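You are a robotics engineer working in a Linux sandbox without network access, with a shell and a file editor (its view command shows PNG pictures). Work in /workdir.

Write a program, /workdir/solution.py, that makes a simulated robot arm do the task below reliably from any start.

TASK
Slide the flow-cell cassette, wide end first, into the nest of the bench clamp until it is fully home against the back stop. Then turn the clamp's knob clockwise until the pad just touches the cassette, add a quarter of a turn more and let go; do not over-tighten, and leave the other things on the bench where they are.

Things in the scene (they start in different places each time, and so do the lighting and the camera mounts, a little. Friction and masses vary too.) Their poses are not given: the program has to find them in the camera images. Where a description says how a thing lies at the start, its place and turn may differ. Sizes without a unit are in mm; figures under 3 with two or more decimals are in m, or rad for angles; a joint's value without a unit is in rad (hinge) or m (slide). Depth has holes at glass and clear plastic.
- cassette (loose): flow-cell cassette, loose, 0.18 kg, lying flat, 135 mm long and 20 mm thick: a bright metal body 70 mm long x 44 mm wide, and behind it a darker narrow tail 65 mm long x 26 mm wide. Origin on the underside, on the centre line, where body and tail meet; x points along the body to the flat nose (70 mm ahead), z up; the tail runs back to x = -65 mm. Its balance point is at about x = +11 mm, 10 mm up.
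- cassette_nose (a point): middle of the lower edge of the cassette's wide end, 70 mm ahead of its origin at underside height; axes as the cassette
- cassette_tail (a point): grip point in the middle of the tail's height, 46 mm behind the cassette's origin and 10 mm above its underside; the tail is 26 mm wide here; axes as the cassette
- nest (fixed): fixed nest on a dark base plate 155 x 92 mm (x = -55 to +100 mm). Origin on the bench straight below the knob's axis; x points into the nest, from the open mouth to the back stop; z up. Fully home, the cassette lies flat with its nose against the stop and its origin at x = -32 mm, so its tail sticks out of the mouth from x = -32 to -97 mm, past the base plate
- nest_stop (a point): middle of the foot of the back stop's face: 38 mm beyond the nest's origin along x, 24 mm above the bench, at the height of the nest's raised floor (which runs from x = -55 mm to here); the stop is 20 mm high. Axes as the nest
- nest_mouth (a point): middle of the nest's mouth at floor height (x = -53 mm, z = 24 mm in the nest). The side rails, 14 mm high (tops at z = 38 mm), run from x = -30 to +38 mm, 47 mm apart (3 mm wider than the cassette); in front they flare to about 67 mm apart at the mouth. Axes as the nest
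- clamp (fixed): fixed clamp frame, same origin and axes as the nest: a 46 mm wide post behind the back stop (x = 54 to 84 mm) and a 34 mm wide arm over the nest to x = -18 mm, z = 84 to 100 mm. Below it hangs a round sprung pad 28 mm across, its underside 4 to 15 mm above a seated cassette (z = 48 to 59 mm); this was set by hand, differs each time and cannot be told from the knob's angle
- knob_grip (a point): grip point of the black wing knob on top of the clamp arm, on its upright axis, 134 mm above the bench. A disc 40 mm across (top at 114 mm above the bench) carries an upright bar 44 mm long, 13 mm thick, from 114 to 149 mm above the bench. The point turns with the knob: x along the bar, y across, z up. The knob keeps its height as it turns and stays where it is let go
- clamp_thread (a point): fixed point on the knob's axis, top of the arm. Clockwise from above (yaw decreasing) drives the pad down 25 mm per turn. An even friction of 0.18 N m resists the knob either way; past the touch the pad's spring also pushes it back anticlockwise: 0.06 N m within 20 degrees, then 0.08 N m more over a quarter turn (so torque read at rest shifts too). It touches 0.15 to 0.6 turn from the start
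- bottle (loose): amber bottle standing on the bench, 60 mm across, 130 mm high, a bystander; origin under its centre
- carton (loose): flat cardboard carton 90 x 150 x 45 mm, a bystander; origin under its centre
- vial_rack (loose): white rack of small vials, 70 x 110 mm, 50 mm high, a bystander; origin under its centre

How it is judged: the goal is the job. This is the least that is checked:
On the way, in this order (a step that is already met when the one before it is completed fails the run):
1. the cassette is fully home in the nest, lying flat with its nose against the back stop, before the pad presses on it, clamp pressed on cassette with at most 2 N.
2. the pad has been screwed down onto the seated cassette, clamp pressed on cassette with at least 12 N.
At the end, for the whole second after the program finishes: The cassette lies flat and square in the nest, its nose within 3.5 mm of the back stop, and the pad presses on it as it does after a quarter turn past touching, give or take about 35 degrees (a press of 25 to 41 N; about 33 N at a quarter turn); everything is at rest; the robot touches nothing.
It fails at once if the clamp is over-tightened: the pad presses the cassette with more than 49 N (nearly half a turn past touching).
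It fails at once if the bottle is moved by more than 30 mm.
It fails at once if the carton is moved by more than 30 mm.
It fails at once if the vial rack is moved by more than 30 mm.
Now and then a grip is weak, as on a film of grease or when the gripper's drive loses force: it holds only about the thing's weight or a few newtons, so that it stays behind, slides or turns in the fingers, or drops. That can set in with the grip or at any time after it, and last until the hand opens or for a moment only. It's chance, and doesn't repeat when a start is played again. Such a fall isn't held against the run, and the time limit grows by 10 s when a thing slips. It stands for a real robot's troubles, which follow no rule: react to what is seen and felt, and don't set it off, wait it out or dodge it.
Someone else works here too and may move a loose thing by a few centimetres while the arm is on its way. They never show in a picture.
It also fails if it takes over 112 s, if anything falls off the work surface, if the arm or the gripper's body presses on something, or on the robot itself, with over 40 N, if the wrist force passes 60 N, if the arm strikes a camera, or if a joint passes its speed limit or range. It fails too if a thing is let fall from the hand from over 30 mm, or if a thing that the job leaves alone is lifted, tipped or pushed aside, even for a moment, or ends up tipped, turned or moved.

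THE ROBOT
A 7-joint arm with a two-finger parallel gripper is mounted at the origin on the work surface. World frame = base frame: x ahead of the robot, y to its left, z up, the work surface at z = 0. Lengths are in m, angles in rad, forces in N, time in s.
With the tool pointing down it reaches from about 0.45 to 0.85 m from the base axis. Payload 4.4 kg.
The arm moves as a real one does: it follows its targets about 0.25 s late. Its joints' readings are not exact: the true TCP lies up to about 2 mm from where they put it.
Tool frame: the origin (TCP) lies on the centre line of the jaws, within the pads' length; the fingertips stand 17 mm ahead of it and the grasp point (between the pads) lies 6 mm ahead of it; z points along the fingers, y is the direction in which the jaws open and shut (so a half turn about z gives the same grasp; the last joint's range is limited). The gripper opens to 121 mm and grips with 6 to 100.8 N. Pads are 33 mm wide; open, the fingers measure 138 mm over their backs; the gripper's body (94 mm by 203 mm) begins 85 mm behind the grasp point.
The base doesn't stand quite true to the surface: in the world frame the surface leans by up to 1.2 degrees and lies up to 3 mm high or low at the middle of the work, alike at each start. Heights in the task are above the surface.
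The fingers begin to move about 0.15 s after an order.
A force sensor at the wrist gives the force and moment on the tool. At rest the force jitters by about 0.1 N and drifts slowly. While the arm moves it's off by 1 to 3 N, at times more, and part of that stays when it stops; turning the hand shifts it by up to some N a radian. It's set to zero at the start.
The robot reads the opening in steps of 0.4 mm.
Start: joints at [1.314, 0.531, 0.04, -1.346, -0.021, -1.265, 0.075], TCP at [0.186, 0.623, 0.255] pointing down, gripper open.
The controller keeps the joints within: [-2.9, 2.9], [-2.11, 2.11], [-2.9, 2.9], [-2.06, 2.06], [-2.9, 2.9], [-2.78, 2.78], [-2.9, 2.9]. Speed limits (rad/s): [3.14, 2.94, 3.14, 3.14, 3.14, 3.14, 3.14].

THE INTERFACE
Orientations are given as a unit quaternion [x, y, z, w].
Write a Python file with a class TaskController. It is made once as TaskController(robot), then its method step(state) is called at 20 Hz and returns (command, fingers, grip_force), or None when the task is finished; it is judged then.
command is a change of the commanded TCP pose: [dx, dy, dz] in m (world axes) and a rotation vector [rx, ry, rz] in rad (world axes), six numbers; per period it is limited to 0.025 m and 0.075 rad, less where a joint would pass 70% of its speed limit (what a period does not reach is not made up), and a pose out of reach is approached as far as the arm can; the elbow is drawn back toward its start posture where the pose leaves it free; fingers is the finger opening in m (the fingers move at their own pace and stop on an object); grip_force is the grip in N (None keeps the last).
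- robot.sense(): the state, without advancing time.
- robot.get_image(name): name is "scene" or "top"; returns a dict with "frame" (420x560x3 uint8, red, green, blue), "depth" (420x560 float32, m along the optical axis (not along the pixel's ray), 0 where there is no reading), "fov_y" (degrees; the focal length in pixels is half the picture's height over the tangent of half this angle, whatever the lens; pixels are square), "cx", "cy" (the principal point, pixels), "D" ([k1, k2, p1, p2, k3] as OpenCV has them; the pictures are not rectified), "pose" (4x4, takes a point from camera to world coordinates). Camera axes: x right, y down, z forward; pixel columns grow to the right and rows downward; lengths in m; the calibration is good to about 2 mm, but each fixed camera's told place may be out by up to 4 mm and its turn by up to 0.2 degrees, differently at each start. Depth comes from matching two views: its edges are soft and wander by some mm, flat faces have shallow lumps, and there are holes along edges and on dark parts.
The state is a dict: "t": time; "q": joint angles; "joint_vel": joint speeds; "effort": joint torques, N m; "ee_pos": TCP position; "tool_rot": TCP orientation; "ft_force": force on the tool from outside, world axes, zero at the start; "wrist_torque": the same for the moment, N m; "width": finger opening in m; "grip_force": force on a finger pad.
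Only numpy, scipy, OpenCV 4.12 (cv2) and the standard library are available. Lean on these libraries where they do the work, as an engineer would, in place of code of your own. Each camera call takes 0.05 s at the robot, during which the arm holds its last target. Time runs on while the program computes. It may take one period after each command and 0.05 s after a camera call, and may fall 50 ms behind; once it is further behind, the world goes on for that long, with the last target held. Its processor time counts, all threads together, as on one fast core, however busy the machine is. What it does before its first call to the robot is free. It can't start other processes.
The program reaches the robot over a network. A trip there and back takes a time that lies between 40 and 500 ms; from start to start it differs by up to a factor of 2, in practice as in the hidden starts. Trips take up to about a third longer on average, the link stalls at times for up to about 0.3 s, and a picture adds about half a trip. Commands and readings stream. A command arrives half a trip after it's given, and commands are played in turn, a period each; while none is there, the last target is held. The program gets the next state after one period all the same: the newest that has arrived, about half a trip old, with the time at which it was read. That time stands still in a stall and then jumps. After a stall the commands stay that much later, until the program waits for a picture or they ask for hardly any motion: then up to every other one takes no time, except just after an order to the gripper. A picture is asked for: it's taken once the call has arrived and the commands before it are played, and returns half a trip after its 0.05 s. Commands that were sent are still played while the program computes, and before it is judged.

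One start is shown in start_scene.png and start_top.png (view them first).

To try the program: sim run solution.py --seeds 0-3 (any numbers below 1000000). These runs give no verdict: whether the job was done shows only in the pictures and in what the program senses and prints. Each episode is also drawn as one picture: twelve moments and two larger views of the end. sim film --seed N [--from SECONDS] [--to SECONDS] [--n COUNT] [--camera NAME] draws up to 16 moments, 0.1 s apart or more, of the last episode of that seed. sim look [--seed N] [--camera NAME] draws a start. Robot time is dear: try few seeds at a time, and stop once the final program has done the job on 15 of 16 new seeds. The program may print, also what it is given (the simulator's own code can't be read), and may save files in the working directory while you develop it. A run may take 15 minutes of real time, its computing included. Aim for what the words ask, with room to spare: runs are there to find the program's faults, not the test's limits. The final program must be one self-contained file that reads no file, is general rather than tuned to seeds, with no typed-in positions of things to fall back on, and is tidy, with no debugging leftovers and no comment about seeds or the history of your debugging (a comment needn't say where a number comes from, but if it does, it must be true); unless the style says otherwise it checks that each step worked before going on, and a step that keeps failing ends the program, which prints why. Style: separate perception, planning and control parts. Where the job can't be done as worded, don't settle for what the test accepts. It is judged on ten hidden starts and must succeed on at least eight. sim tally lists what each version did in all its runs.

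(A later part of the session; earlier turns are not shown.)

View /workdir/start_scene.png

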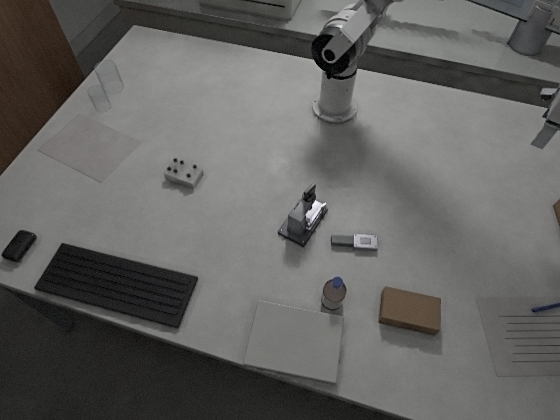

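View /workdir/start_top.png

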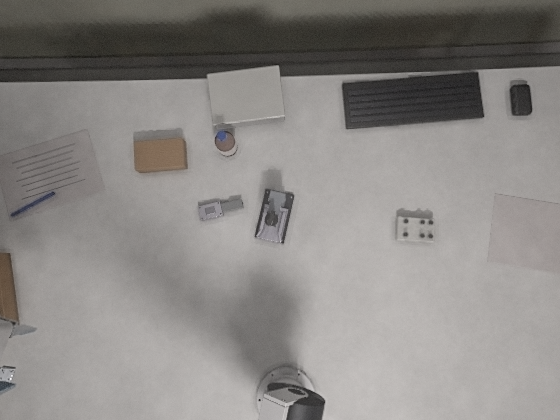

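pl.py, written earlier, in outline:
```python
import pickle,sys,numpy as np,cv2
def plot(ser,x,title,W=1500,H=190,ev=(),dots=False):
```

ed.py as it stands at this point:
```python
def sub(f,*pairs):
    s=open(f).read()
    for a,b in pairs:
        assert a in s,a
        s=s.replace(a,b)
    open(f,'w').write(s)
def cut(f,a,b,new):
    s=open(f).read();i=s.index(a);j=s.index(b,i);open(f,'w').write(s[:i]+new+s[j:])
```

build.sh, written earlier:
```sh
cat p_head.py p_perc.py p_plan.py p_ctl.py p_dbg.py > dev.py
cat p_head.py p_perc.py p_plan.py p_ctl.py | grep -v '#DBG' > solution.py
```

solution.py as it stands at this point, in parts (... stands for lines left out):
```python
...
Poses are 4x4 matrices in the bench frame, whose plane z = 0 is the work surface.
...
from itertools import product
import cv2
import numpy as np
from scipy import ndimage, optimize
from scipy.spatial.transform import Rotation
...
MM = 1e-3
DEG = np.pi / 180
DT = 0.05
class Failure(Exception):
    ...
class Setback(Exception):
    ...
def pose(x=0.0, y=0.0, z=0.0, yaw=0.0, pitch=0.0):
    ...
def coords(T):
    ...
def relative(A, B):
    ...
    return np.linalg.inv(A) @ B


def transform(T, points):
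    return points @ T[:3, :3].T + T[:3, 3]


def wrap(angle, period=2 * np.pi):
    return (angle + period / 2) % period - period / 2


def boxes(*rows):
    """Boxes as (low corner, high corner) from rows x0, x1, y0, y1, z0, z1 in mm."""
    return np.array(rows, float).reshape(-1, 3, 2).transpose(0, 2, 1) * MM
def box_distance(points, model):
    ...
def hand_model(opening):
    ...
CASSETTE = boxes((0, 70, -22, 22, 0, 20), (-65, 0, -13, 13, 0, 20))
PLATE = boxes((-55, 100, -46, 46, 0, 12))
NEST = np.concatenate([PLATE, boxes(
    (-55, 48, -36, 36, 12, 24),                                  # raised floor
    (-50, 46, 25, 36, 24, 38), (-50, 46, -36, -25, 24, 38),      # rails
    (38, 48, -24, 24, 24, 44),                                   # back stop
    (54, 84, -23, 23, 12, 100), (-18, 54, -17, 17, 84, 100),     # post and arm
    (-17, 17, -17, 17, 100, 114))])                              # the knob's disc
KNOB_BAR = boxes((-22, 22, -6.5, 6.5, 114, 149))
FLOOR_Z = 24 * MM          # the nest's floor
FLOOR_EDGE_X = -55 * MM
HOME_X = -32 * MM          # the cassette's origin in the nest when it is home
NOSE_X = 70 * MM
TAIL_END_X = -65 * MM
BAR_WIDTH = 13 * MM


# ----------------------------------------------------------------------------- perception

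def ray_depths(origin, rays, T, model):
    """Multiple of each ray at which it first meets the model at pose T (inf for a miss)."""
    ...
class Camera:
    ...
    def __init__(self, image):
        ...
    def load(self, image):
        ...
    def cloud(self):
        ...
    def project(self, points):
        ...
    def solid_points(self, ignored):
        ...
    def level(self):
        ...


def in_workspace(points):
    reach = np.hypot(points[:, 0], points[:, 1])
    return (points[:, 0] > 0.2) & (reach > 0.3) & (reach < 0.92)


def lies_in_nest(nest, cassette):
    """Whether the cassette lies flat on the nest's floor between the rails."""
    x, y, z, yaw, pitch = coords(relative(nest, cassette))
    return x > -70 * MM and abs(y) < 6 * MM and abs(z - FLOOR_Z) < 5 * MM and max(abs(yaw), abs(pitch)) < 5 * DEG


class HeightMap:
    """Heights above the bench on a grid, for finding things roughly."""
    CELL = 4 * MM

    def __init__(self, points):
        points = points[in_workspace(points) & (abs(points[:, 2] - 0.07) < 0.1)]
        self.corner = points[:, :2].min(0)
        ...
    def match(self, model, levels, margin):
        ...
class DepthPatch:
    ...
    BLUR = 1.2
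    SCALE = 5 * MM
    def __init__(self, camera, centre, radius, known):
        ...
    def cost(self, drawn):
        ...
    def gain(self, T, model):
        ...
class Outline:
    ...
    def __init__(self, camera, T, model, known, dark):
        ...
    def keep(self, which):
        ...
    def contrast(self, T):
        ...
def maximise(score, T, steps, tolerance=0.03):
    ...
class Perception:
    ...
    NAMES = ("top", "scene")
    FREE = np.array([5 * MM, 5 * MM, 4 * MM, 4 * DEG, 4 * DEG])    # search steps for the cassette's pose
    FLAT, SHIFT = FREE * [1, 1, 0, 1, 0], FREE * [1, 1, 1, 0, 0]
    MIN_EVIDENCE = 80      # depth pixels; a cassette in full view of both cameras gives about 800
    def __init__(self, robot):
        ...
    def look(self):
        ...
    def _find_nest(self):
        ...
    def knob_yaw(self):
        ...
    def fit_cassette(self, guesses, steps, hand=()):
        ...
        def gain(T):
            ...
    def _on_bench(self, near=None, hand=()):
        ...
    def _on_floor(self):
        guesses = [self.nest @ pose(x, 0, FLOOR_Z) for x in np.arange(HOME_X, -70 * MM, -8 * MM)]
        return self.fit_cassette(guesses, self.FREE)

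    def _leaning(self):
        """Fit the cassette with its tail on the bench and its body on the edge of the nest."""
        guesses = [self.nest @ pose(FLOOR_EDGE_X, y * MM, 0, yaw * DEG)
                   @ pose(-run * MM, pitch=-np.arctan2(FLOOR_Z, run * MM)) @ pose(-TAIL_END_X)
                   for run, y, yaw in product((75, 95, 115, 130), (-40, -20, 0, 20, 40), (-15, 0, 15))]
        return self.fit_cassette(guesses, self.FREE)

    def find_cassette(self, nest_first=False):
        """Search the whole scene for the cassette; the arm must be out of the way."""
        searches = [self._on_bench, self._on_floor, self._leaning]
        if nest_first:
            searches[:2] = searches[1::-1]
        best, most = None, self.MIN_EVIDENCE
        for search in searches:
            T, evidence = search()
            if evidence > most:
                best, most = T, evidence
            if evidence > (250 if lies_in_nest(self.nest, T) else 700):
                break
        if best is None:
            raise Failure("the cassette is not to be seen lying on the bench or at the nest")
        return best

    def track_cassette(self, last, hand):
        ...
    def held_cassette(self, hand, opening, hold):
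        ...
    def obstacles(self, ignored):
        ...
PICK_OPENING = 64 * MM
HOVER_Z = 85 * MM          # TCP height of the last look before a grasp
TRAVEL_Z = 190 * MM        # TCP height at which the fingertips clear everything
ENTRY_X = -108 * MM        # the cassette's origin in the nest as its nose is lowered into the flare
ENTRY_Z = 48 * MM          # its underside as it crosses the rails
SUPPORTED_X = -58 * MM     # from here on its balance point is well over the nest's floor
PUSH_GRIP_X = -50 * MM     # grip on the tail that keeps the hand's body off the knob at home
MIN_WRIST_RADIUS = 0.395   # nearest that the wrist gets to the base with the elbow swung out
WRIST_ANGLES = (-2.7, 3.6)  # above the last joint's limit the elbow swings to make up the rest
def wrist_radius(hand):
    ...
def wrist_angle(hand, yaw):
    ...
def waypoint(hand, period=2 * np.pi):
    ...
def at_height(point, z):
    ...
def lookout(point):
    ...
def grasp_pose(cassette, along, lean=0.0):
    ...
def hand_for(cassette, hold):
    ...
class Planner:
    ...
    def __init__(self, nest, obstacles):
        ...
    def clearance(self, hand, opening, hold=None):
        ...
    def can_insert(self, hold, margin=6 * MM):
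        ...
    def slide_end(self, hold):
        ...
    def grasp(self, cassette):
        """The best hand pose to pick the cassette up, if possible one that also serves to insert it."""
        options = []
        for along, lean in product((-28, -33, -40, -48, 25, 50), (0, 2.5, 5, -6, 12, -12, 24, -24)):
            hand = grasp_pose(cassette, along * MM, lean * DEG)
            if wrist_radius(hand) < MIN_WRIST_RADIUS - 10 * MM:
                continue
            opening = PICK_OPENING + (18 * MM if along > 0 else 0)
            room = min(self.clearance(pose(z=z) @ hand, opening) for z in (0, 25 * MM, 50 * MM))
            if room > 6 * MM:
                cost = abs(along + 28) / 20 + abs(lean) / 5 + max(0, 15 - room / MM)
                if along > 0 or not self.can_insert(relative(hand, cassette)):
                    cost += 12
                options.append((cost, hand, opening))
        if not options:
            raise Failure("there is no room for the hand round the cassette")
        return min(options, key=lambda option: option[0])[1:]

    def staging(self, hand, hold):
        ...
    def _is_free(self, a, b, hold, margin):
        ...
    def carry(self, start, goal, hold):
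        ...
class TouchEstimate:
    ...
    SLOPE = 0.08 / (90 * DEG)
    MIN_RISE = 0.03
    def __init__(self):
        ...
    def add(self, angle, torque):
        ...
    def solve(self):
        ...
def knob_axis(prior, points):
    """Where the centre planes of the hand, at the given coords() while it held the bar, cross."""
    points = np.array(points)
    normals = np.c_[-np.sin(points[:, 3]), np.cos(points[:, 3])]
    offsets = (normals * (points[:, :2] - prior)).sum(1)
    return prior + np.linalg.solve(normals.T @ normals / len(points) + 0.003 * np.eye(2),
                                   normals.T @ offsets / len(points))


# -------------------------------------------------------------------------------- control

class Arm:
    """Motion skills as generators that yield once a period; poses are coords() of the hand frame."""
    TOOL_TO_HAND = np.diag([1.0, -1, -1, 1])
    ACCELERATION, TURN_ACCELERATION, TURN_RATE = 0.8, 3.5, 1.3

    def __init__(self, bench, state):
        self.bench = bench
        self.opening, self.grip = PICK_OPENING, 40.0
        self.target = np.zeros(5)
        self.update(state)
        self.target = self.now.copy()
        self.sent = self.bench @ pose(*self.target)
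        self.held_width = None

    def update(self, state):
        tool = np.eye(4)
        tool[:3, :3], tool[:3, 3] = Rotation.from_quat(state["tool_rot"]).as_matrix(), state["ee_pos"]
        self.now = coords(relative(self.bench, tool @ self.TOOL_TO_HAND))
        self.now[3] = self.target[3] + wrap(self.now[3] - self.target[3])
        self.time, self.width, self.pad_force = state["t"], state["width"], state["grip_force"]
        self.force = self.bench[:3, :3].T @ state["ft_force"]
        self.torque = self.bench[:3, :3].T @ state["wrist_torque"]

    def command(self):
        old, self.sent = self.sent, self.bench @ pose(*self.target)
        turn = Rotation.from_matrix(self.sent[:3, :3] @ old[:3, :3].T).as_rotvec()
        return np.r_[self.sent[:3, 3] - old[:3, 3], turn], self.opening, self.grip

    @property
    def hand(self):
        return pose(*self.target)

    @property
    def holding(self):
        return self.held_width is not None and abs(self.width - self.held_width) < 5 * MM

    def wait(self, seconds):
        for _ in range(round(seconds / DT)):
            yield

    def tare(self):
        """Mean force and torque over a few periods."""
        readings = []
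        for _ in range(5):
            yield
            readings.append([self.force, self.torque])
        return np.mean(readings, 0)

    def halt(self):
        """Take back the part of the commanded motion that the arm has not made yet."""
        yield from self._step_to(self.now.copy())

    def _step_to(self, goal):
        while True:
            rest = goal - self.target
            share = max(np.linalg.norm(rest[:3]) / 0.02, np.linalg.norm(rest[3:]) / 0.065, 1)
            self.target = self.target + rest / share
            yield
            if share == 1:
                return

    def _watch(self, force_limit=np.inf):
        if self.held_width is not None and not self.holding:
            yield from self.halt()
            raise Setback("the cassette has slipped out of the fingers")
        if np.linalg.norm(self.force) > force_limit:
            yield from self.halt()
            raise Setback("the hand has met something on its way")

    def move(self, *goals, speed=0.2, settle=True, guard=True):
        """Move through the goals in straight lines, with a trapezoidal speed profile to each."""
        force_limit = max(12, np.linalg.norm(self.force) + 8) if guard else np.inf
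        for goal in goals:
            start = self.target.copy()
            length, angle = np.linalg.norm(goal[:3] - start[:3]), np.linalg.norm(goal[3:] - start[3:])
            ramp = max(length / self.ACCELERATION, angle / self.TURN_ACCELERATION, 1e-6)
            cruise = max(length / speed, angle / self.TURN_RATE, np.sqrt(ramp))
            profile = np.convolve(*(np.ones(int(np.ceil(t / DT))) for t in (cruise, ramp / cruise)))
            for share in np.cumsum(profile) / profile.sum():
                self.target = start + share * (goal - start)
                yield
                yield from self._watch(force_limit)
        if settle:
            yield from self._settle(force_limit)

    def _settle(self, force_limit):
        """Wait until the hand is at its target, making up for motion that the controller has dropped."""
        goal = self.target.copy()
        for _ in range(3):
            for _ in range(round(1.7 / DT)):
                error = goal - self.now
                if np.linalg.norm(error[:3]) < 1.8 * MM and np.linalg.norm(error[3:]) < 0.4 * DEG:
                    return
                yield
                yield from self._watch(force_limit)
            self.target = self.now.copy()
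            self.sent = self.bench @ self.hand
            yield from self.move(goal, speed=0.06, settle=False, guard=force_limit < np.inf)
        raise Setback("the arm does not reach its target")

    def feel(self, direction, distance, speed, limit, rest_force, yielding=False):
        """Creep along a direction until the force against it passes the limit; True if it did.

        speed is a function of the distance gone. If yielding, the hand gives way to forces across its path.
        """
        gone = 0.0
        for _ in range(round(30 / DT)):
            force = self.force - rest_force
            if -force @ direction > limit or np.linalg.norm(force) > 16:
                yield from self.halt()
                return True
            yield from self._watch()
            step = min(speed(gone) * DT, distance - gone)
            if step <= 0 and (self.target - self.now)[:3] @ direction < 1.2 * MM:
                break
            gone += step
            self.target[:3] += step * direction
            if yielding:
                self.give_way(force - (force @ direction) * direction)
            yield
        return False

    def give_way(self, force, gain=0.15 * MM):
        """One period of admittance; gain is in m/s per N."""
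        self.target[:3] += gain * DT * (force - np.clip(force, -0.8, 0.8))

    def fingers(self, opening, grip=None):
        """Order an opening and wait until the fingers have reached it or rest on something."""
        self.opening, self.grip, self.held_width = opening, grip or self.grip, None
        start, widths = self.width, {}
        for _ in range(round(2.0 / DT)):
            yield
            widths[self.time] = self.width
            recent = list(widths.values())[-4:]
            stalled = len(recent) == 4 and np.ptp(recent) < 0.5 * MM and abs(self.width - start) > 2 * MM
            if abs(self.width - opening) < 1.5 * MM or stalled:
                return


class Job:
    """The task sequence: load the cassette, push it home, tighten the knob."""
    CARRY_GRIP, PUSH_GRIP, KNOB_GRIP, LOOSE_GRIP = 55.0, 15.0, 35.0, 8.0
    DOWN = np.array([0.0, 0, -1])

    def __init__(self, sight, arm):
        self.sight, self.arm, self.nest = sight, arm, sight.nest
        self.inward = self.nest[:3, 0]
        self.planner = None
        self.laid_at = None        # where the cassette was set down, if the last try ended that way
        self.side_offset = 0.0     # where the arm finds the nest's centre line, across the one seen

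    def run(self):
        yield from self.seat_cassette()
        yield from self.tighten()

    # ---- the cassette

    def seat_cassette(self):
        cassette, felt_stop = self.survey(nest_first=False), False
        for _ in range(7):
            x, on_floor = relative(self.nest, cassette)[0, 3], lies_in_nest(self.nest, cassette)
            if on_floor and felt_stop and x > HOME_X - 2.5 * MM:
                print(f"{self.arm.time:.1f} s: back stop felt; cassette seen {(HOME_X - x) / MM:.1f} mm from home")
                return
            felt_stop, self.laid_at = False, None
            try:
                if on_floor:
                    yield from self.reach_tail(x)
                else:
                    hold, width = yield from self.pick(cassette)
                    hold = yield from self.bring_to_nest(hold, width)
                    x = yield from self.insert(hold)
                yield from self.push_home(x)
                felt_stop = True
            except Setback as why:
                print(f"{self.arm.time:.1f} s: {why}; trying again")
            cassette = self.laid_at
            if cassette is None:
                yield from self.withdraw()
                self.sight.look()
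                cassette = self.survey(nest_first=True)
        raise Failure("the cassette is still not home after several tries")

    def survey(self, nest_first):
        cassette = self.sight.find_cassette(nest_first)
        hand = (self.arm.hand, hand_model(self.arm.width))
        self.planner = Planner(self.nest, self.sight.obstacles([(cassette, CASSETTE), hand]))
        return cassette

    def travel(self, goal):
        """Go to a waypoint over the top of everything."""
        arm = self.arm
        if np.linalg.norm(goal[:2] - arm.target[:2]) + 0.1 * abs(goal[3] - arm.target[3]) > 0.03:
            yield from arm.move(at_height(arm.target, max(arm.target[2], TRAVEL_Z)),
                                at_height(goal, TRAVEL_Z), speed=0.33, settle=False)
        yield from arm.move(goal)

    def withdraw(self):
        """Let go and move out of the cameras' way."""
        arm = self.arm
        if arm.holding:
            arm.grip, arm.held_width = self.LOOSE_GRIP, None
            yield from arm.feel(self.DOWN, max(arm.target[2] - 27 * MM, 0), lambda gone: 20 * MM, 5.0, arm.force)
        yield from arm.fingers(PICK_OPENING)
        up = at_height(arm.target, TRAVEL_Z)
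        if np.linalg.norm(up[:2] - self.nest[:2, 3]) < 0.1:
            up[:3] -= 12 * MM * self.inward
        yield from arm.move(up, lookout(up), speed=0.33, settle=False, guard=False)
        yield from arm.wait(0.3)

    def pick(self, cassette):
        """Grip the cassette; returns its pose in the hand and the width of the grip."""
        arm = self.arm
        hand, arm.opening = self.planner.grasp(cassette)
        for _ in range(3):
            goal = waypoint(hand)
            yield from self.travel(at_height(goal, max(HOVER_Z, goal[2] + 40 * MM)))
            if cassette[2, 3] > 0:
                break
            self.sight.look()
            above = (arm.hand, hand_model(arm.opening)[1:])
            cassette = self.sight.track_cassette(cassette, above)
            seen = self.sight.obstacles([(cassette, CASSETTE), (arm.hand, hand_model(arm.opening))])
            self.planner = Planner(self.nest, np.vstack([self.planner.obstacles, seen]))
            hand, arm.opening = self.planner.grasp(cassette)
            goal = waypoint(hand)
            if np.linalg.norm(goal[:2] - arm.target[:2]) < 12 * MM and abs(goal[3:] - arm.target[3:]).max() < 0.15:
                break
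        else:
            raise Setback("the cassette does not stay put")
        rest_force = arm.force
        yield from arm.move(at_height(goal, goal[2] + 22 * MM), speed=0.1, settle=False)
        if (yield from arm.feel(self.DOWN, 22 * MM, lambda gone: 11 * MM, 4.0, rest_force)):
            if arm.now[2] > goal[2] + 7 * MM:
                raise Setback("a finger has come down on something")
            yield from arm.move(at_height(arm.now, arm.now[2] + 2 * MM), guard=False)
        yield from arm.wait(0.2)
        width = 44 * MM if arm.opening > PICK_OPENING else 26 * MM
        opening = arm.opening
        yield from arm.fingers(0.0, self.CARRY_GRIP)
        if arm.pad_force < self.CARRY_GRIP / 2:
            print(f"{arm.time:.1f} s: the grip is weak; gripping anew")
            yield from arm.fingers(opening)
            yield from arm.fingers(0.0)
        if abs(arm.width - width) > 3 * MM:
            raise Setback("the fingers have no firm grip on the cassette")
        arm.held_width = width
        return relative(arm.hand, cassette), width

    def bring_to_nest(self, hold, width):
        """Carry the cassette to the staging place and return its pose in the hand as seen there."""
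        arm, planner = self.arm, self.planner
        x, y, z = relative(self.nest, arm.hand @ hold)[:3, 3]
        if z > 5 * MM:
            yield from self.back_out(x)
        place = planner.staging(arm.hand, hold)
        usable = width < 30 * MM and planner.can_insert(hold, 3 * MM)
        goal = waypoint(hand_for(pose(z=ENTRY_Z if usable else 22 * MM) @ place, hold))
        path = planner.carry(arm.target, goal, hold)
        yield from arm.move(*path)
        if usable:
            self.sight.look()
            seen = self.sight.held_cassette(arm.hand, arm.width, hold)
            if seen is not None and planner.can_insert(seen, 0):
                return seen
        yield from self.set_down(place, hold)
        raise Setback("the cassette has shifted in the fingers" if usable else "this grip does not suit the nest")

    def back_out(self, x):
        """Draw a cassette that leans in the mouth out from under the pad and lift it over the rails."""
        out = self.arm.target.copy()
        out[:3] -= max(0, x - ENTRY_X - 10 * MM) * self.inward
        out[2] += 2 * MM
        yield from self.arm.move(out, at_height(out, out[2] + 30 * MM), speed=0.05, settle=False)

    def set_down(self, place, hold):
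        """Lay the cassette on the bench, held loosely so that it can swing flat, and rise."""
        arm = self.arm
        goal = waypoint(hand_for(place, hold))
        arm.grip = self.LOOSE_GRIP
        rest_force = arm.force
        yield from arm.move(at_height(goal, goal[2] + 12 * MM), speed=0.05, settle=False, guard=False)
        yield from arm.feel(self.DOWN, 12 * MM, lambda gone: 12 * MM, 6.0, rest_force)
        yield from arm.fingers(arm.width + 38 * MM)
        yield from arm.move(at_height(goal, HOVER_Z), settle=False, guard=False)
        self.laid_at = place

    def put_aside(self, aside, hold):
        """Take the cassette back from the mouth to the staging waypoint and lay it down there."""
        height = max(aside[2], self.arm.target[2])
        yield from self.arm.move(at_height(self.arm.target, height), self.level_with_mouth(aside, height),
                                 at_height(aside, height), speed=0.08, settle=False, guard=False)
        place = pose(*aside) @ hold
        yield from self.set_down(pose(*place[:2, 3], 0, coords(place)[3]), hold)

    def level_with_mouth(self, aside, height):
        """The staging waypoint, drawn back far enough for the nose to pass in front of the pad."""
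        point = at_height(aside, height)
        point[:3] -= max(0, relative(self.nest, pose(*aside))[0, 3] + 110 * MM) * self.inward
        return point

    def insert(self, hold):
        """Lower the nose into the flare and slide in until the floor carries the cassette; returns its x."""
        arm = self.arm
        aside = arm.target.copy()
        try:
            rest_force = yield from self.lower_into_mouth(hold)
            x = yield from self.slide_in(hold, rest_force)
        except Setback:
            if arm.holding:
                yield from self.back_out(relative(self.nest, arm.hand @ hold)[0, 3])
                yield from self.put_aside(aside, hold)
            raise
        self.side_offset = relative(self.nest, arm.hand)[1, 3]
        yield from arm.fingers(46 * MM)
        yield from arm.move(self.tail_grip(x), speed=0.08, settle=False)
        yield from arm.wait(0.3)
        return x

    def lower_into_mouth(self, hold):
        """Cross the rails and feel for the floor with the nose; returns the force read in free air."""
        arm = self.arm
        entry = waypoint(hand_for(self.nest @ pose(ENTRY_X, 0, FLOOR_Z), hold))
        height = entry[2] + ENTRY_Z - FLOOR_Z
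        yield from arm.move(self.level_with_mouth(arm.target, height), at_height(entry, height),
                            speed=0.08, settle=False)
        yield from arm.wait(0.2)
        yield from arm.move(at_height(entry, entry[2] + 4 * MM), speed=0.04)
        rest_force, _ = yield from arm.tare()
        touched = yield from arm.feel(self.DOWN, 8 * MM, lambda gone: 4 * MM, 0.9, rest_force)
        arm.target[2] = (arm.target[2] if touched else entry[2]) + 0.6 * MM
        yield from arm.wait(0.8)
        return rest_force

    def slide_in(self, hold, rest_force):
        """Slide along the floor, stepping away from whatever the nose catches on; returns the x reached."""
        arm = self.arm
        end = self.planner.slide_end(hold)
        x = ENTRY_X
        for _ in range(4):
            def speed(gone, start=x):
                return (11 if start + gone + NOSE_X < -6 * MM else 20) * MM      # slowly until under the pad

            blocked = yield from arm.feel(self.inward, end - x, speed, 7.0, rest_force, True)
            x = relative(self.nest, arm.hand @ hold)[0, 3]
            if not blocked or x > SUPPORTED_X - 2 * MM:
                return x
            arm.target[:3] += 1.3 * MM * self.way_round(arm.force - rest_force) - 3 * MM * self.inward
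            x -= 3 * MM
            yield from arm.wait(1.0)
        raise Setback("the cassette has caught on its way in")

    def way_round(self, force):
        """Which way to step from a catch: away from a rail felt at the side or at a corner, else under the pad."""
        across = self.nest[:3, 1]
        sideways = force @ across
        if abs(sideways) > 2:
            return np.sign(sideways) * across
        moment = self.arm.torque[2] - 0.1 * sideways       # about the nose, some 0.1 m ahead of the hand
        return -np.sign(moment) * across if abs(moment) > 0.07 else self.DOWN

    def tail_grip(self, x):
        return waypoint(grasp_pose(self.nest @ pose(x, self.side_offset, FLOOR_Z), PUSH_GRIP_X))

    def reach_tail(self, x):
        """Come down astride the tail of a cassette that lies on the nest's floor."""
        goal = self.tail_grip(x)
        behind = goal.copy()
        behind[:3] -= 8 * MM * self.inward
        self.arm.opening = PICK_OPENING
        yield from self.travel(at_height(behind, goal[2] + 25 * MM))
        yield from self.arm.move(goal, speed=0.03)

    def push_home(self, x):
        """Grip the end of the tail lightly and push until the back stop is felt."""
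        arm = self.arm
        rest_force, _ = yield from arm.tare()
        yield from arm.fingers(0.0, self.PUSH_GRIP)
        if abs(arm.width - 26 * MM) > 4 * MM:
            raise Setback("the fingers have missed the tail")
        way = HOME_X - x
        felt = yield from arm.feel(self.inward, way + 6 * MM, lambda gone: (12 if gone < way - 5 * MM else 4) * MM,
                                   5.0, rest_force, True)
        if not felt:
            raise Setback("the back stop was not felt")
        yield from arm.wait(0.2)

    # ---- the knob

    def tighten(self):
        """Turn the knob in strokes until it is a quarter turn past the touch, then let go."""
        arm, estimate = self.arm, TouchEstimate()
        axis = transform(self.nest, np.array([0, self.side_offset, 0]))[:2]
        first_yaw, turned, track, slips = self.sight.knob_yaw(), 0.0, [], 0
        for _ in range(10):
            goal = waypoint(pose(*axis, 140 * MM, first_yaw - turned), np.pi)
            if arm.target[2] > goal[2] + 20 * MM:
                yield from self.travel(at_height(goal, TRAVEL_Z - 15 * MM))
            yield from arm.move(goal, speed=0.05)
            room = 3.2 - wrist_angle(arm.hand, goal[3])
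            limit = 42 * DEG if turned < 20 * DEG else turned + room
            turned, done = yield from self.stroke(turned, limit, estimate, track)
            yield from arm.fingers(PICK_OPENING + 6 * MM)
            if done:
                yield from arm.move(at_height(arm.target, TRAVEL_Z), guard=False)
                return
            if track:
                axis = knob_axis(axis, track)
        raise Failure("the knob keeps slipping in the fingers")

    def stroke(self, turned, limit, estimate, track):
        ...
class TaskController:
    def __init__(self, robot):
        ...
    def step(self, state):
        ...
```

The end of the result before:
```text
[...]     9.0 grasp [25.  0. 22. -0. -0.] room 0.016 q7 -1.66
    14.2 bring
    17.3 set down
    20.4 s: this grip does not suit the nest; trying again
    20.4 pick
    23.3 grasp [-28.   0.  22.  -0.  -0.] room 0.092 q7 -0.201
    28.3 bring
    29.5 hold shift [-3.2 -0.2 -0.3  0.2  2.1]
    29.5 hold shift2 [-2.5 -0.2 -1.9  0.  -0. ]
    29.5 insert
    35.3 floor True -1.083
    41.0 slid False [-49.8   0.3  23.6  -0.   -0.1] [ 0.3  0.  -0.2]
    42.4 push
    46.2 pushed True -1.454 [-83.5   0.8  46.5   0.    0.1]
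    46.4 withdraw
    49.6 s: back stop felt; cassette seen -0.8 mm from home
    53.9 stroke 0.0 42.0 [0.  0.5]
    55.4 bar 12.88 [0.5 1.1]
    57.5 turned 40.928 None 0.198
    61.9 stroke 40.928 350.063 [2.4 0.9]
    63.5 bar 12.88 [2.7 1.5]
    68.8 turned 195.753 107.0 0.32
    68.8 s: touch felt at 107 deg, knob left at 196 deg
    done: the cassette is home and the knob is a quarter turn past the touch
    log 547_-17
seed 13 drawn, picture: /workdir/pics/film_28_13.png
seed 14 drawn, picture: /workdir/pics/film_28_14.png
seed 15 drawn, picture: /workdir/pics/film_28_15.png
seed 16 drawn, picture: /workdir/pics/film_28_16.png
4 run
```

```bash
cd /workdir; python3 pl.py 568_-62 24 68; python3 - <<'E'
import pickle,glob
from dev import *
for f in ['logs/568_-62.pkl']:
    d=pickle.load(open(f,'rb'))
    for s in d['snap']: print(coords(relative(d['nest'],s[0]))*S)
from pl import snaps
d['snap']=d['snap'][4:];cv2.imwrite('b.png',snaps(d))
E
```

View /workdir/a.png

View /workdir/b.png

```text
[126.7 308.2   0.  -45.   -0. ]
[124.9 309.8   0.  -44.7  -0. ]
[-84.3  97.1  46.5   0.4  -0.4]
[-86.3  97.4  47.9  -0.   -0. ]
[-29.1   1.   25.8   2.   -5.1]
[-47.4  -5.4  11.9   6.3 -30.6]
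[-30.5   2.6  23.5  -0.2  -3.5]
[-30.1   1.3  25.7   1.2  -3.6]
[-29.2   1.   27.    1.5  -4. ]
```

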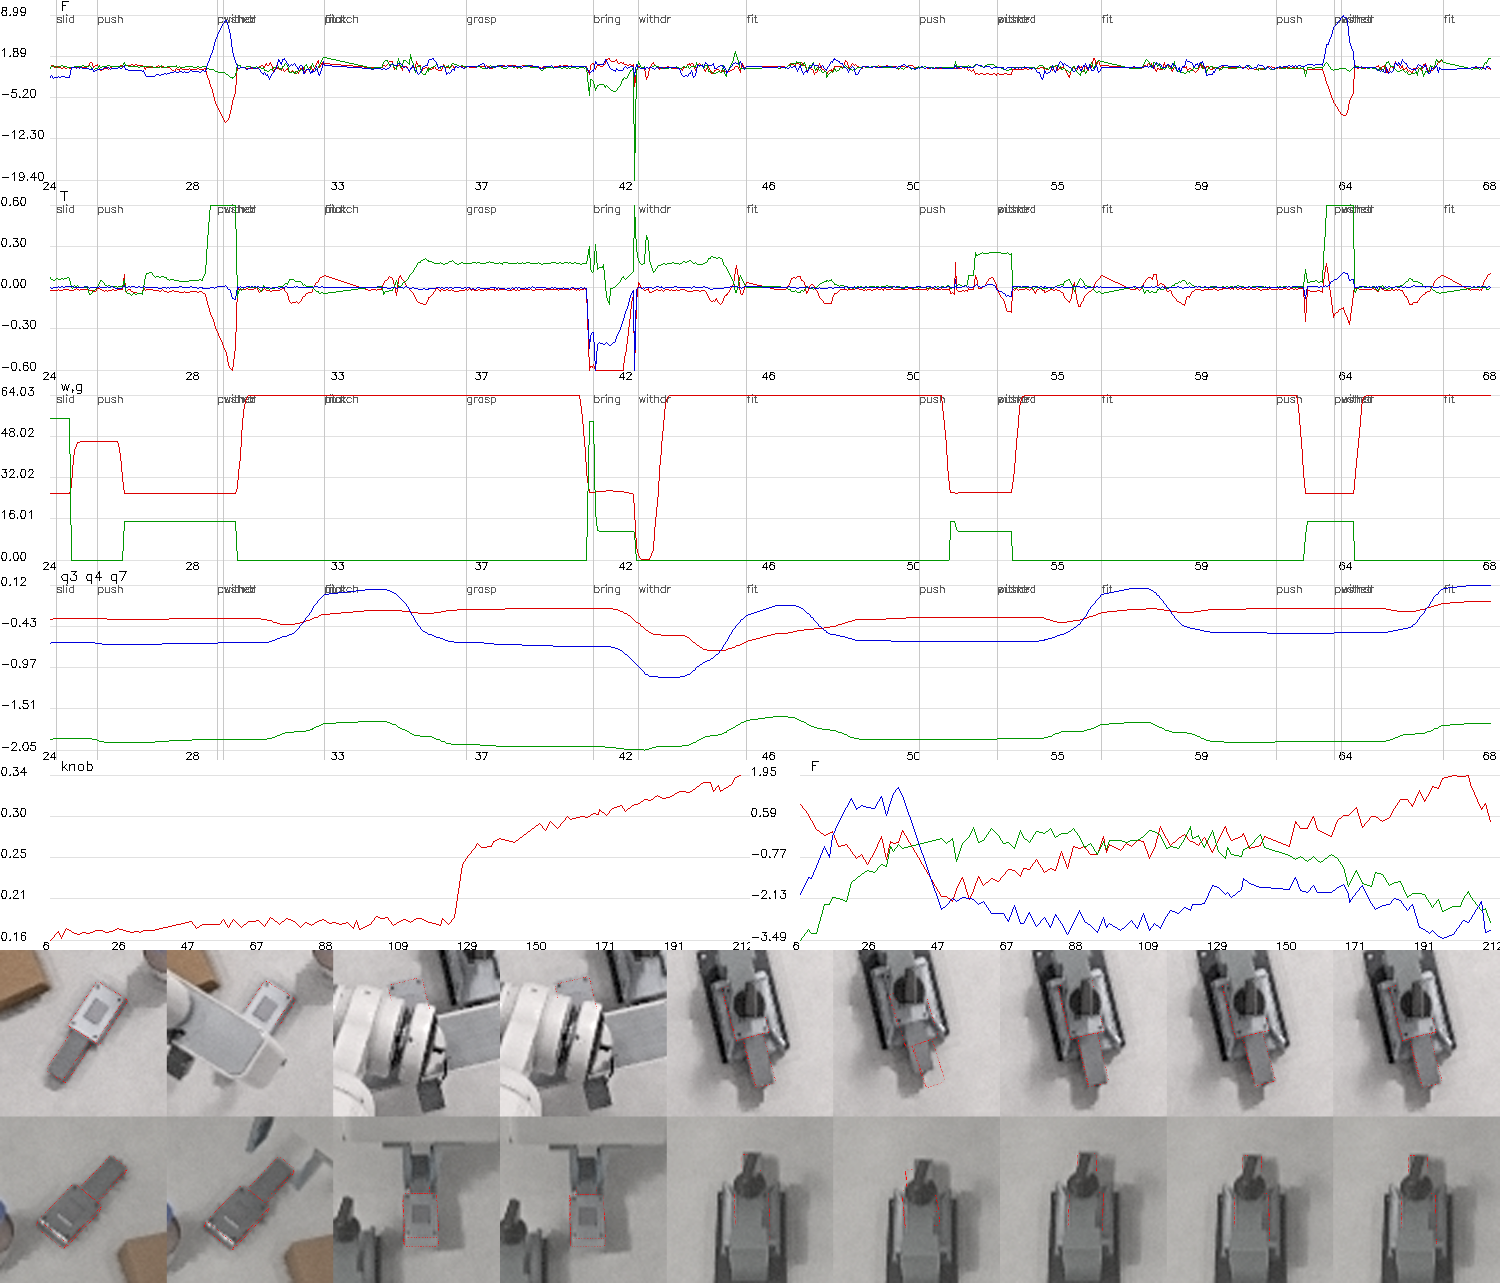

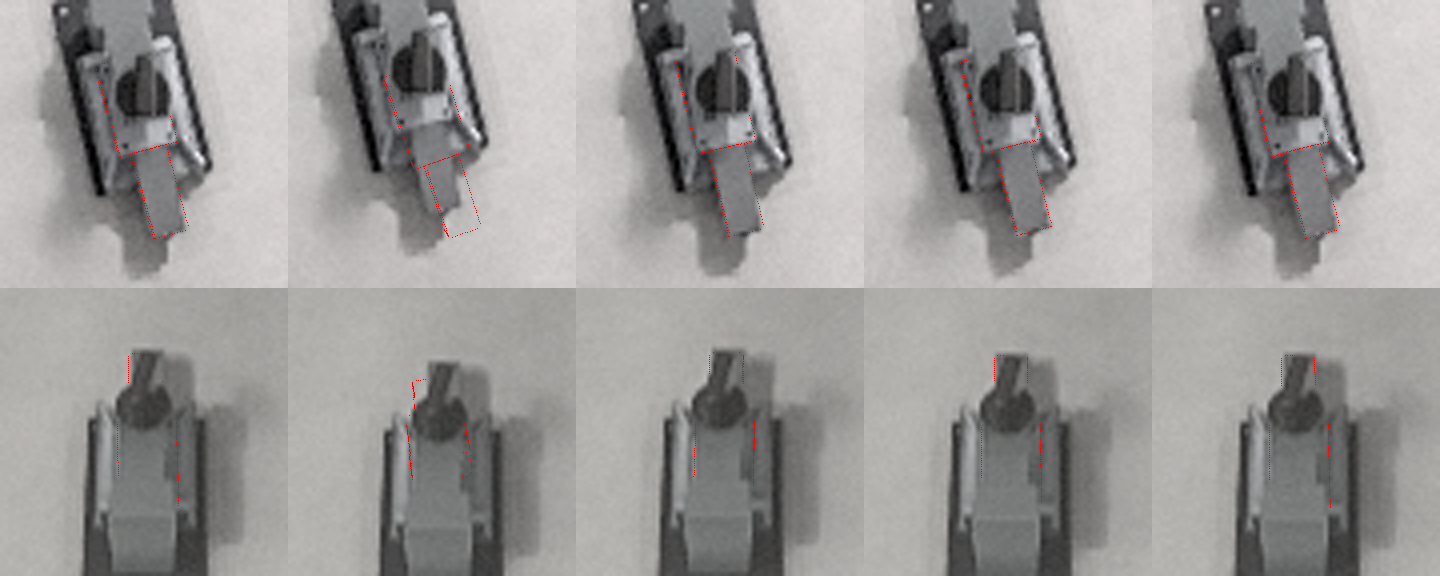

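```bash
cd /workdir; python3 - <<'E'
from ed import *
cut('p_perc.py','def lies_in_nest','class HeightMap','''def lies_in_nest(nest, cassette):
    """Whether the cassette is between the rails with its balance point over the floor, and so lies flat on it."""
    x, y, z, yaw, _ = coords(relative(nest, cassette))
    return x > -65 * MM and abs(y) < 7 * MM and abs(z - FLOOR_Z) < 8 * MM and abs(yaw) < 8 * DEG


''')
sub('p_perc.py',('''-8 * MM)]
        return self.fit_cassette(guesses, self.FREE)''','''-8 * MM)]
        T, evidence = self.fit_cassette(guesses, self.FLAT)
        return T, evidence if lies_in_nest(self.nest, T) else 0.0'''),
('''(-15, 0, 15))]
        return self.fit_cassette(guesses, self.FREE)''','''(-15, 0, 15))]
        T, evidence = self.fit_cassette(guesses, self.FREE)
        return T, 0.0 if lies_in_nest(self.nest, T) else evidence'''),
('''            if evidence > (250 if lies_in_nest(self.nest, T) else 700):
''','''            nearly_home = lies_in_nest(self.nest, T) and relative(self.nest, T)[0, 3] > HOME_X - 10 * MM
            if evidence > (200 if nearly_home else 650):
'''))
sub('p_head.py',('''def wrap(angle, period=2 * np.pi):
    return (angle + period / 2) % period - period / 2''','''def wrap(angle):
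    return (angle + np.pi) % (2 * np.pi) - np.pi'''),("BAR_WIDTH = 13 * MM","TAIL_WIDTH, BODY_WIDTH, BAR_WIDTH = 26 * MM, 44 * MM, 13 * MM"))
cut('p_ctl.py','    def push_home','    # ---- the knob','''    def push_home(self, x):
        """Grip the end of the tail lightly and push until the back stop is felt."""
        dbg('push') #DBG
        arm, brisk = self.arm, HOME_X - x - 5 * MM
        for _ in range(3):
            rest_force, _ = yield from arm.tare()
            yield from arm.fingers(0.0, self.PUSH_GRIP)
            if abs(arm.width - TAIL_WIDTH) > 4 * MM:
                raise Setback("the fingers have missed the tail")
            if (yield from arm.feel(self.inward, HOME_X - x + 6 * MM, lambda gone: (12 if gone < brisk else 5) * MM,
                                    5.0, rest_force, yielding=True)):
                dbg('pushed', coords(relative(self.nest, arm.hand))*S) #DBG
                yield from arm.wait(0.2)
                return
            print(f"{arm.time:.1f} s: the tail slides in the fingers; gripping anew")
            x, brisk = HOME_X - 10 * MM, 0.0
            yield from self.regrip_tail(x)
        raise Setback("the back stop was not felt")

''')
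sub('p_ctl.py',('''        yield from arm.fingers(46 * MM)
        yield from arm.move(self.tail_grip(x), speed=0.08, settle=False)
        yield from arm.wait(0.3)
        return x
''','''        yield from self.regrip_tail(x)
        return x
'''),
('''    def reach_tail(''','''    def regrip_tail(self, x):
        """Open a little and move back to the end of the tail."""
        yield from self.arm.fingers(TAIL_WIDTH + 20 * MM)
        yield from self.arm.move(self.tail_grip(x), speed=0.08, settle=False)
        yield from self.arm.wait(0.3)

    def reach_tail('''),
('''        x, y, z = relative(self.nest, arm.hand @ hold)[:3, 3]
        if z > 5 * MM:
            yield from self.back_out(x)
''','''        if (arm.hand @ hold)[2, 3] > 5 * MM:       # it leans on the nest
            yield from self.back_out(hold)
            yield from arm.move(at_height(arm.target, arm.target[2] + 25 * MM), speed=0.05, settle=False)
'''),
("self.back_out(relative(self.nest, arm.hand @ hold)[0, 3])","self.back_out(hold)"),
("speed, 7.0, rest_force, True)","speed, 7.0, rest_force, yielding=True)"),
("first_yaw, turned, track, slips = self.sight.knob_yaw(), 0.0, [], 0","first_yaw, turned, track = self.sight.knob_yaw(), 0.0, []"),
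("width = 44 * MM if arm.opening > PICK_OPENING else 26 * MM\n        opening = arm.opening\n","opening = arm.opening\n        width = BODY_WIDTH if opening > PICK_OPENING else TAIL_WIDTH\n"),
("usable = width < 30 * MM and","usable = width == TAIL_WIDTH and"),
("            limit = 42 * DEG if","            # The first stroke stops short of the earliest touch and serves to find the knob's axis.\n            limit = 42 * DEG if"),
("            if cassette[2, 3] > 0:\n","            if cassette[2, 3] != 0:       # leaning on the nest, and only just seen there\n"),
('''cassette seen {(HOME_X - x) / MM:.1f} mm from home")''','''nose seen at {(x - HOME_X) / MM:+.1f} mm from it")'''),
)
cut('p_ctl.py','    def back_out','    def set_down','''    def back_out(self, hold):
        """Draw the held cassette out from under the pad."""
        out = self.arm.target.copy()
        out[:3] -= max(0, relative(self.nest, self.arm.hand @ hold)[0, 3] - ENTRY_X - 10 * MM) * self.inward
        out[2] += 2 * MM
        yield from self.arm.move(out, speed=0.05, settle=False)

''')
sub('p_plan.py',("PICK_OPENING + (18 * MM if along > 0 else 0)","PICK_OPENING + (BODY_WIDTH - TAIL_WIDTH if along > 0 else 0)"))
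E
sh build.sh; awk 'length>120' solution.py
cat > tr.py <<'E'
# replay every saved look-out picture through the survey
import pickle,glob
from dev import *
import dev
dev.dbg=lambda *a:None
print([ (f,len(pickle.load(open(f,'rb')).get('looks',[]))) for f in glob.glob('logs/*')][:3])
E
sim run dev.py --seeds 14 | grep -v 'nest score\| path \| match \| same '; sim run dev.py --seeds 17-20 | grep -v 'nest score\| path \| match \| same \|stroke\| bar \|hold shift2'
```

```text
seed 14: ran (56.86 s, 1.01 s of it while the program computed)
  peaks (forces smoothed over 0.04 s; joint_speed as a share of its limit): {'wrist_N': 13.44, 'joint_speed': 0.44}
  printed:
    0.0 nest [568.6 -62.6   0.   14.6   0. ] [-3.1 -0.2  0.   0.3  0. ]
    0.0 fit [126.7 308.2   0.  -45.   -0. ] depth only [ 0.2 -0.1  0.   0.8  0. ] 843
    0.0 pick
    5.0 fit [125.2 310.3   0.  -45.8  -0. ] depth only [-0.6  0.   0.   1.4  0. ] 584
    5.0 grasp [-28.   0.  22.   0.  -0.] room 0.044 q7 0.976
    10.2 bring
    13.1 fit [-86.1  96.4  47.5   0.7  -0.6] depth only [ 0.1 -0.4  0.6  0.3  0.3] 355
    13.1 hold shift [-1.1  1.4 -0.5  0.7 -0.6]
    13.1 fit [-84.2  97.3  46.1  -0.   -0. ] depth only [-1.9 -1.6  1.5  0.   0. ] 348
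    13.1 hold shift2 [ 0.8  2.3 -1.9 -0.  -0. ]
    13.1 insert
    18.8 floor True -1.117
    24.6 slid False [-47.7   0.2  23.5   0.   -0.1] [-0.   0.1 -0.2]
    25.8 push
    29.5 pushed [-81.2  -1.8  46.6   0.    0. ]
    29.7 withdraw
    32.8 fit [-30.6   2.5  24.    2.9  -0. ] depth only [-0.4 -1.5  0.  -2.1  0. ] 321
    32.8 s: back stop felt; nose seen at +1.4 mm from it
    37.2 stroke 0.0 42.0 [ 0.  -2.1]
    38.7 bar 12.88 [ 0.2 -2.8]
    40.7 turned 40.647 None 0.173
    45.2 stroke 40.647 375.842 [ 1.9 -3. ]
    46.9 bar 12.88 [ 2.1 -2.5]
    53.0 turned 222.61 134.0 0.354
    53.0 s: touch felt at 134 deg, knob left at 223 deg
    done: the cassette is home and the knob is a quarter turn past the touch
    log 568_-62
seed 14 drawn, picture: /workdir/pics/film_29_14.png
1 run
seed 17: ran (54.9 s, 0.91 s of it while the program computed)
  peaks (forces smoothed over 0.04 s; joint_speed as a share of its limit): {'wrist_N': 13.15, 'joint_speed': 0.38}
  printed:
    0.0 nest [ 586.4 -134.6    0.    -4.9    0. ] [-6.6  5.5  0.  -0.2  0. ]
    0.0 fit [-154.5  469.4    0.    80.7   -0. ] depth only [ 0.2 -0.4  0.   0.5  0. ] 844
    0.0 pick
    4.4 fit [-155.1  470.     0.    79.9   -0. ] depth only [-2.4 -0.4  0.   1.8  0. ] 266
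    4.4 grasp [-28.   0.  22.  -0.  -0.] room 0.086 q7 -0.723
    9.1 bring
    12.1 fit [-110.2   94.5   47.9    1.2   -0.6] depth only [-0.2 -0.4  0.6 -1.1  1.2] 358
    12.1 hold shift [-2.2 -0.5 -0.1  1.2 -0.6]
    12.1 fit [-109.8   94.8   48.1   -0.    -0. ] depth only [-0.6 -0.5  1.1  0.   0. ] 358
    12.1 insert
    16.8 floor True 0.526
    22.1 slid False [-51.8   0.3  25.2  -0.   -0.1] [-0.   0.1  0. ]
    23.3 push
    27.3 pushed [-80.9   0.7  46.6  -0.    0.1]
    27.5 withdraw
    30.6 fit [-30.8   2.3  24.    0.1  -0. ] depth only [ 0.2 -0.6  0.   1.1  0. ] 409
    30.6 s: back stop felt; nose seen at +1.2 mm from it
    38.0 turned 40.602 None 0.174
    51.1 turned 264.625 176.0 0.321
    51.1 s: touch felt at 176 deg, knob left at 265 deg
    done: the cassette is home and the knob is a quarter turn past the touch
    log 586_-134
seed 18: ran (58.03 s, 1.1 s of it while the program computed)
  peaks (forces smoothed over 0.04 s; joint_speed as a share of its limit): {'wrist_N': 11.54, 'joint_speed': 0.38}; upsets: ['cassette was moved 35 mm at 3.1 s']
  printed:
    0.0 nest [ 551.4 -108.1    0.   -16.6    0. ] [-1.9 -1.5  0.  -0.3  0. ]
    0.0 fit [-190.8  411.7    0.    19.5   -0. ] depth only [-0.8 -0.   0.   0.   0. ] 800
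    0.0 pick
    4.6 fit [-165.9  437.3    0.    19.7   -0. ] depth only [-2.   1.4  0.   1.3  0. ] 627
    4.6 MOVED [32.  15.8  0.   0.2 -0. ]
    8.2 fit [-165.7  437.5    0.    19.1   -0. ] depth only [-1.4  2.   0.  -1.1  0. ] 426
    8.2 grasp [-28.   0.  22.   0.  -0.] room 0.1 q7 0.576
    12.8 bring
    15.8 fit [-110.5   95.4   48.2    1.6    0.4] depth only [ 0.8  0.2  0.1 -1.1 -0.2] 483
    15.8 hold shift [-2.5  0.4  0.2  1.6  0.4]
    15.8 fit [-111.    96.3   47.4   -0.    -0. ] depth only [ 1.6 -0.9  0.6  0.   0. ] 486
    15.8 insert
    20.7 floor True 0.164
    26.1 slid False [-51.8   0.4  24.8  -0.   -0.1] [-0.4 -0.2 -0. ]
    27.3 push
    31.3 pushed [-81.2  -0.6  46.6   0.    0.1]
    31.5 withdraw
    34.5 fit [-31.3   3.8  24.    2.   -0. ] depth only [-0.5 -1.9  0.  -1.5  0. ] 480
    34.5 s: back stop felt; nose seen at +0.7 mm from it
    41.9 turned 40.629 None 0.168
    54.7 turned 263.505 175.0 0.313
    54.7 s: touch felt at 175 deg, knob left at 264 deg
    done: the cassette is home and the knob is a quarter turn past the touch
    log 551_-108
seed 19: ran (56.1 s, 0.88 s of it while the program computed)
  peaks (forces smoothed over 0.04 s; joint_speed as a share of its limit): {'wrist_N': 17.71, 'joint_speed': 0.47}
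  printed:
    0.0 nest [629.5  -5.5   0.  -17.4   0. ] [ 5.4  2.8  0.  -0.3  0. ]
    0.0 fit [-175.8   90.1    0.   135.4   -0. ] depth only [-1.2 -0.3  0.  -0.   0. ] 761
    0.0 pick
    5.4 fit [-174.2   90.7    0.   134.3   -0. ] depth only [-4.3  0.1  0.   1.5  0. ] 104
    5.4 grasp [-28.   0.  22.   0.  -0.] room 0.073 q7 -1.847
    10.5 bring
    13.9 fit [-138.6   96.3   48.8   -1.    -0.5] depth only [ 0.1 -0.1  0.1  0.2  0.2] 472
    13.9 hold shift [-3.6  1.3  0.8 -1.  -0.5]
    13.9 fit [-138.7   95.5   48.9   -0.    -0. ] depth only [-0.1  0.1  0.6  0.   0. ] 467
    13.9 insert
    19.7 floor True 0.991
    25.2 slid False [-53.7  -0.1  25.6  -0.   -0.1] [-1.3 -2.4  0. ]
    26.7 push
    31.3 pushed [-82.   -0.3  46.7   0.    0.1]
    31.5 withdraw
    34.9 fit [-31.    0.8  24.    1.4  -0. ] depth only [-0.5 -0.8  0.  -0.9  0. ] 478
    34.9 s: back stop felt; nose seen at +1.0 mm from it
    44.1 turned 40.963 None 0.187
    52.0 turned 179.753 90.0 0.349
    52.0 s: touch felt at 90 deg, knob left at 180 deg
    done: the cassette is home and the knob is a quarter turn past the touch
    log 629_-5
seed 20: ran (57.91 s, 1.04 s of it while the program computed)
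  peaks (forces smoothed over 0.04 s; joint_speed as a share of its limit): {'wrist_N': 13.15, 'joint_speed': 0.46}; upsets: ['cassette was moved 26 mm at 3.6 s']
  printed:
    0.0 nest [645.  -82.8   0.    0.8   0. ] [-2.1  0.7  0.  -0.5  0. ]
    0.0 fit [-173.1  237.8    0.  -122.3   -0. ] depth only [-0.8 -1.9  0.   0.9  0. ] 796
    0.0 pick
    5.7 fit [-192.3  252.5    0.  -119.6   -0. ] depth only [ 0.2  0.1  0.  -1.7  0. ] 350
    5.7 MOVED [ -2.1 -24.1   0.    2.8  -0. ]
    9.0 fit [-193.9  254.3    0.  -122.1   -0. ] depth only [ 0.8 -0.4  0.   0.5  0. ] 320
    9.0 grasp [-28.   0.  22.  -0.  -0.] room 0.1 q7 2.466
    13.6 bring
    16.6 fit [-141.2   91.5   49.5    0.2    0.4] depth only [0.3 0.4 0.2 0.3 0.2] 312
    16.6 hold shift [-6.2 -3.5  1.5  0.2  0.4]
    16.6 fit [-141.1   91.6   48.2    0.    -0. ] depth only [-0.7 -0.  -0.5 -0.   0. ] 316
    16.6 insert
    21.6 floor True 0.312
    26.8 slid False [-55.7   0.3  24.9  -0.   -0.1] [-0.1 -0.  -0.1]
    28.1 push
    31.9 pushed [-84.    4.   46.7  -0.    0. ]
    32.1 withdraw
    35.2 fit [-31.8   0.7  24.    0.1  -0. ] depth only [-0.4 -0.4  0.  -0.8  0. ] 398
    35.2 s: back stop felt; nose seen at +0.2 mm from it
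    42.8 turned 40.834 None 0.184
    54.6 turned 222.821 134.0 0.36
    54.6 s: touch felt at 134 deg, knob left at 223 deg
    done: the cassette is home and the knob is a quarter turn past the touch
    log 644_-82
seed 17 drawn, picture: /workdir/pics/film_33_17.png
seed 18 drawn, picture: /workdir/pics/film_33_18.png
seed 19 drawn, picture: /workdir/pics/film_33_19.png
seed 20 drawn, picture: /workdir/pics/film_33_20.png
4 run
```

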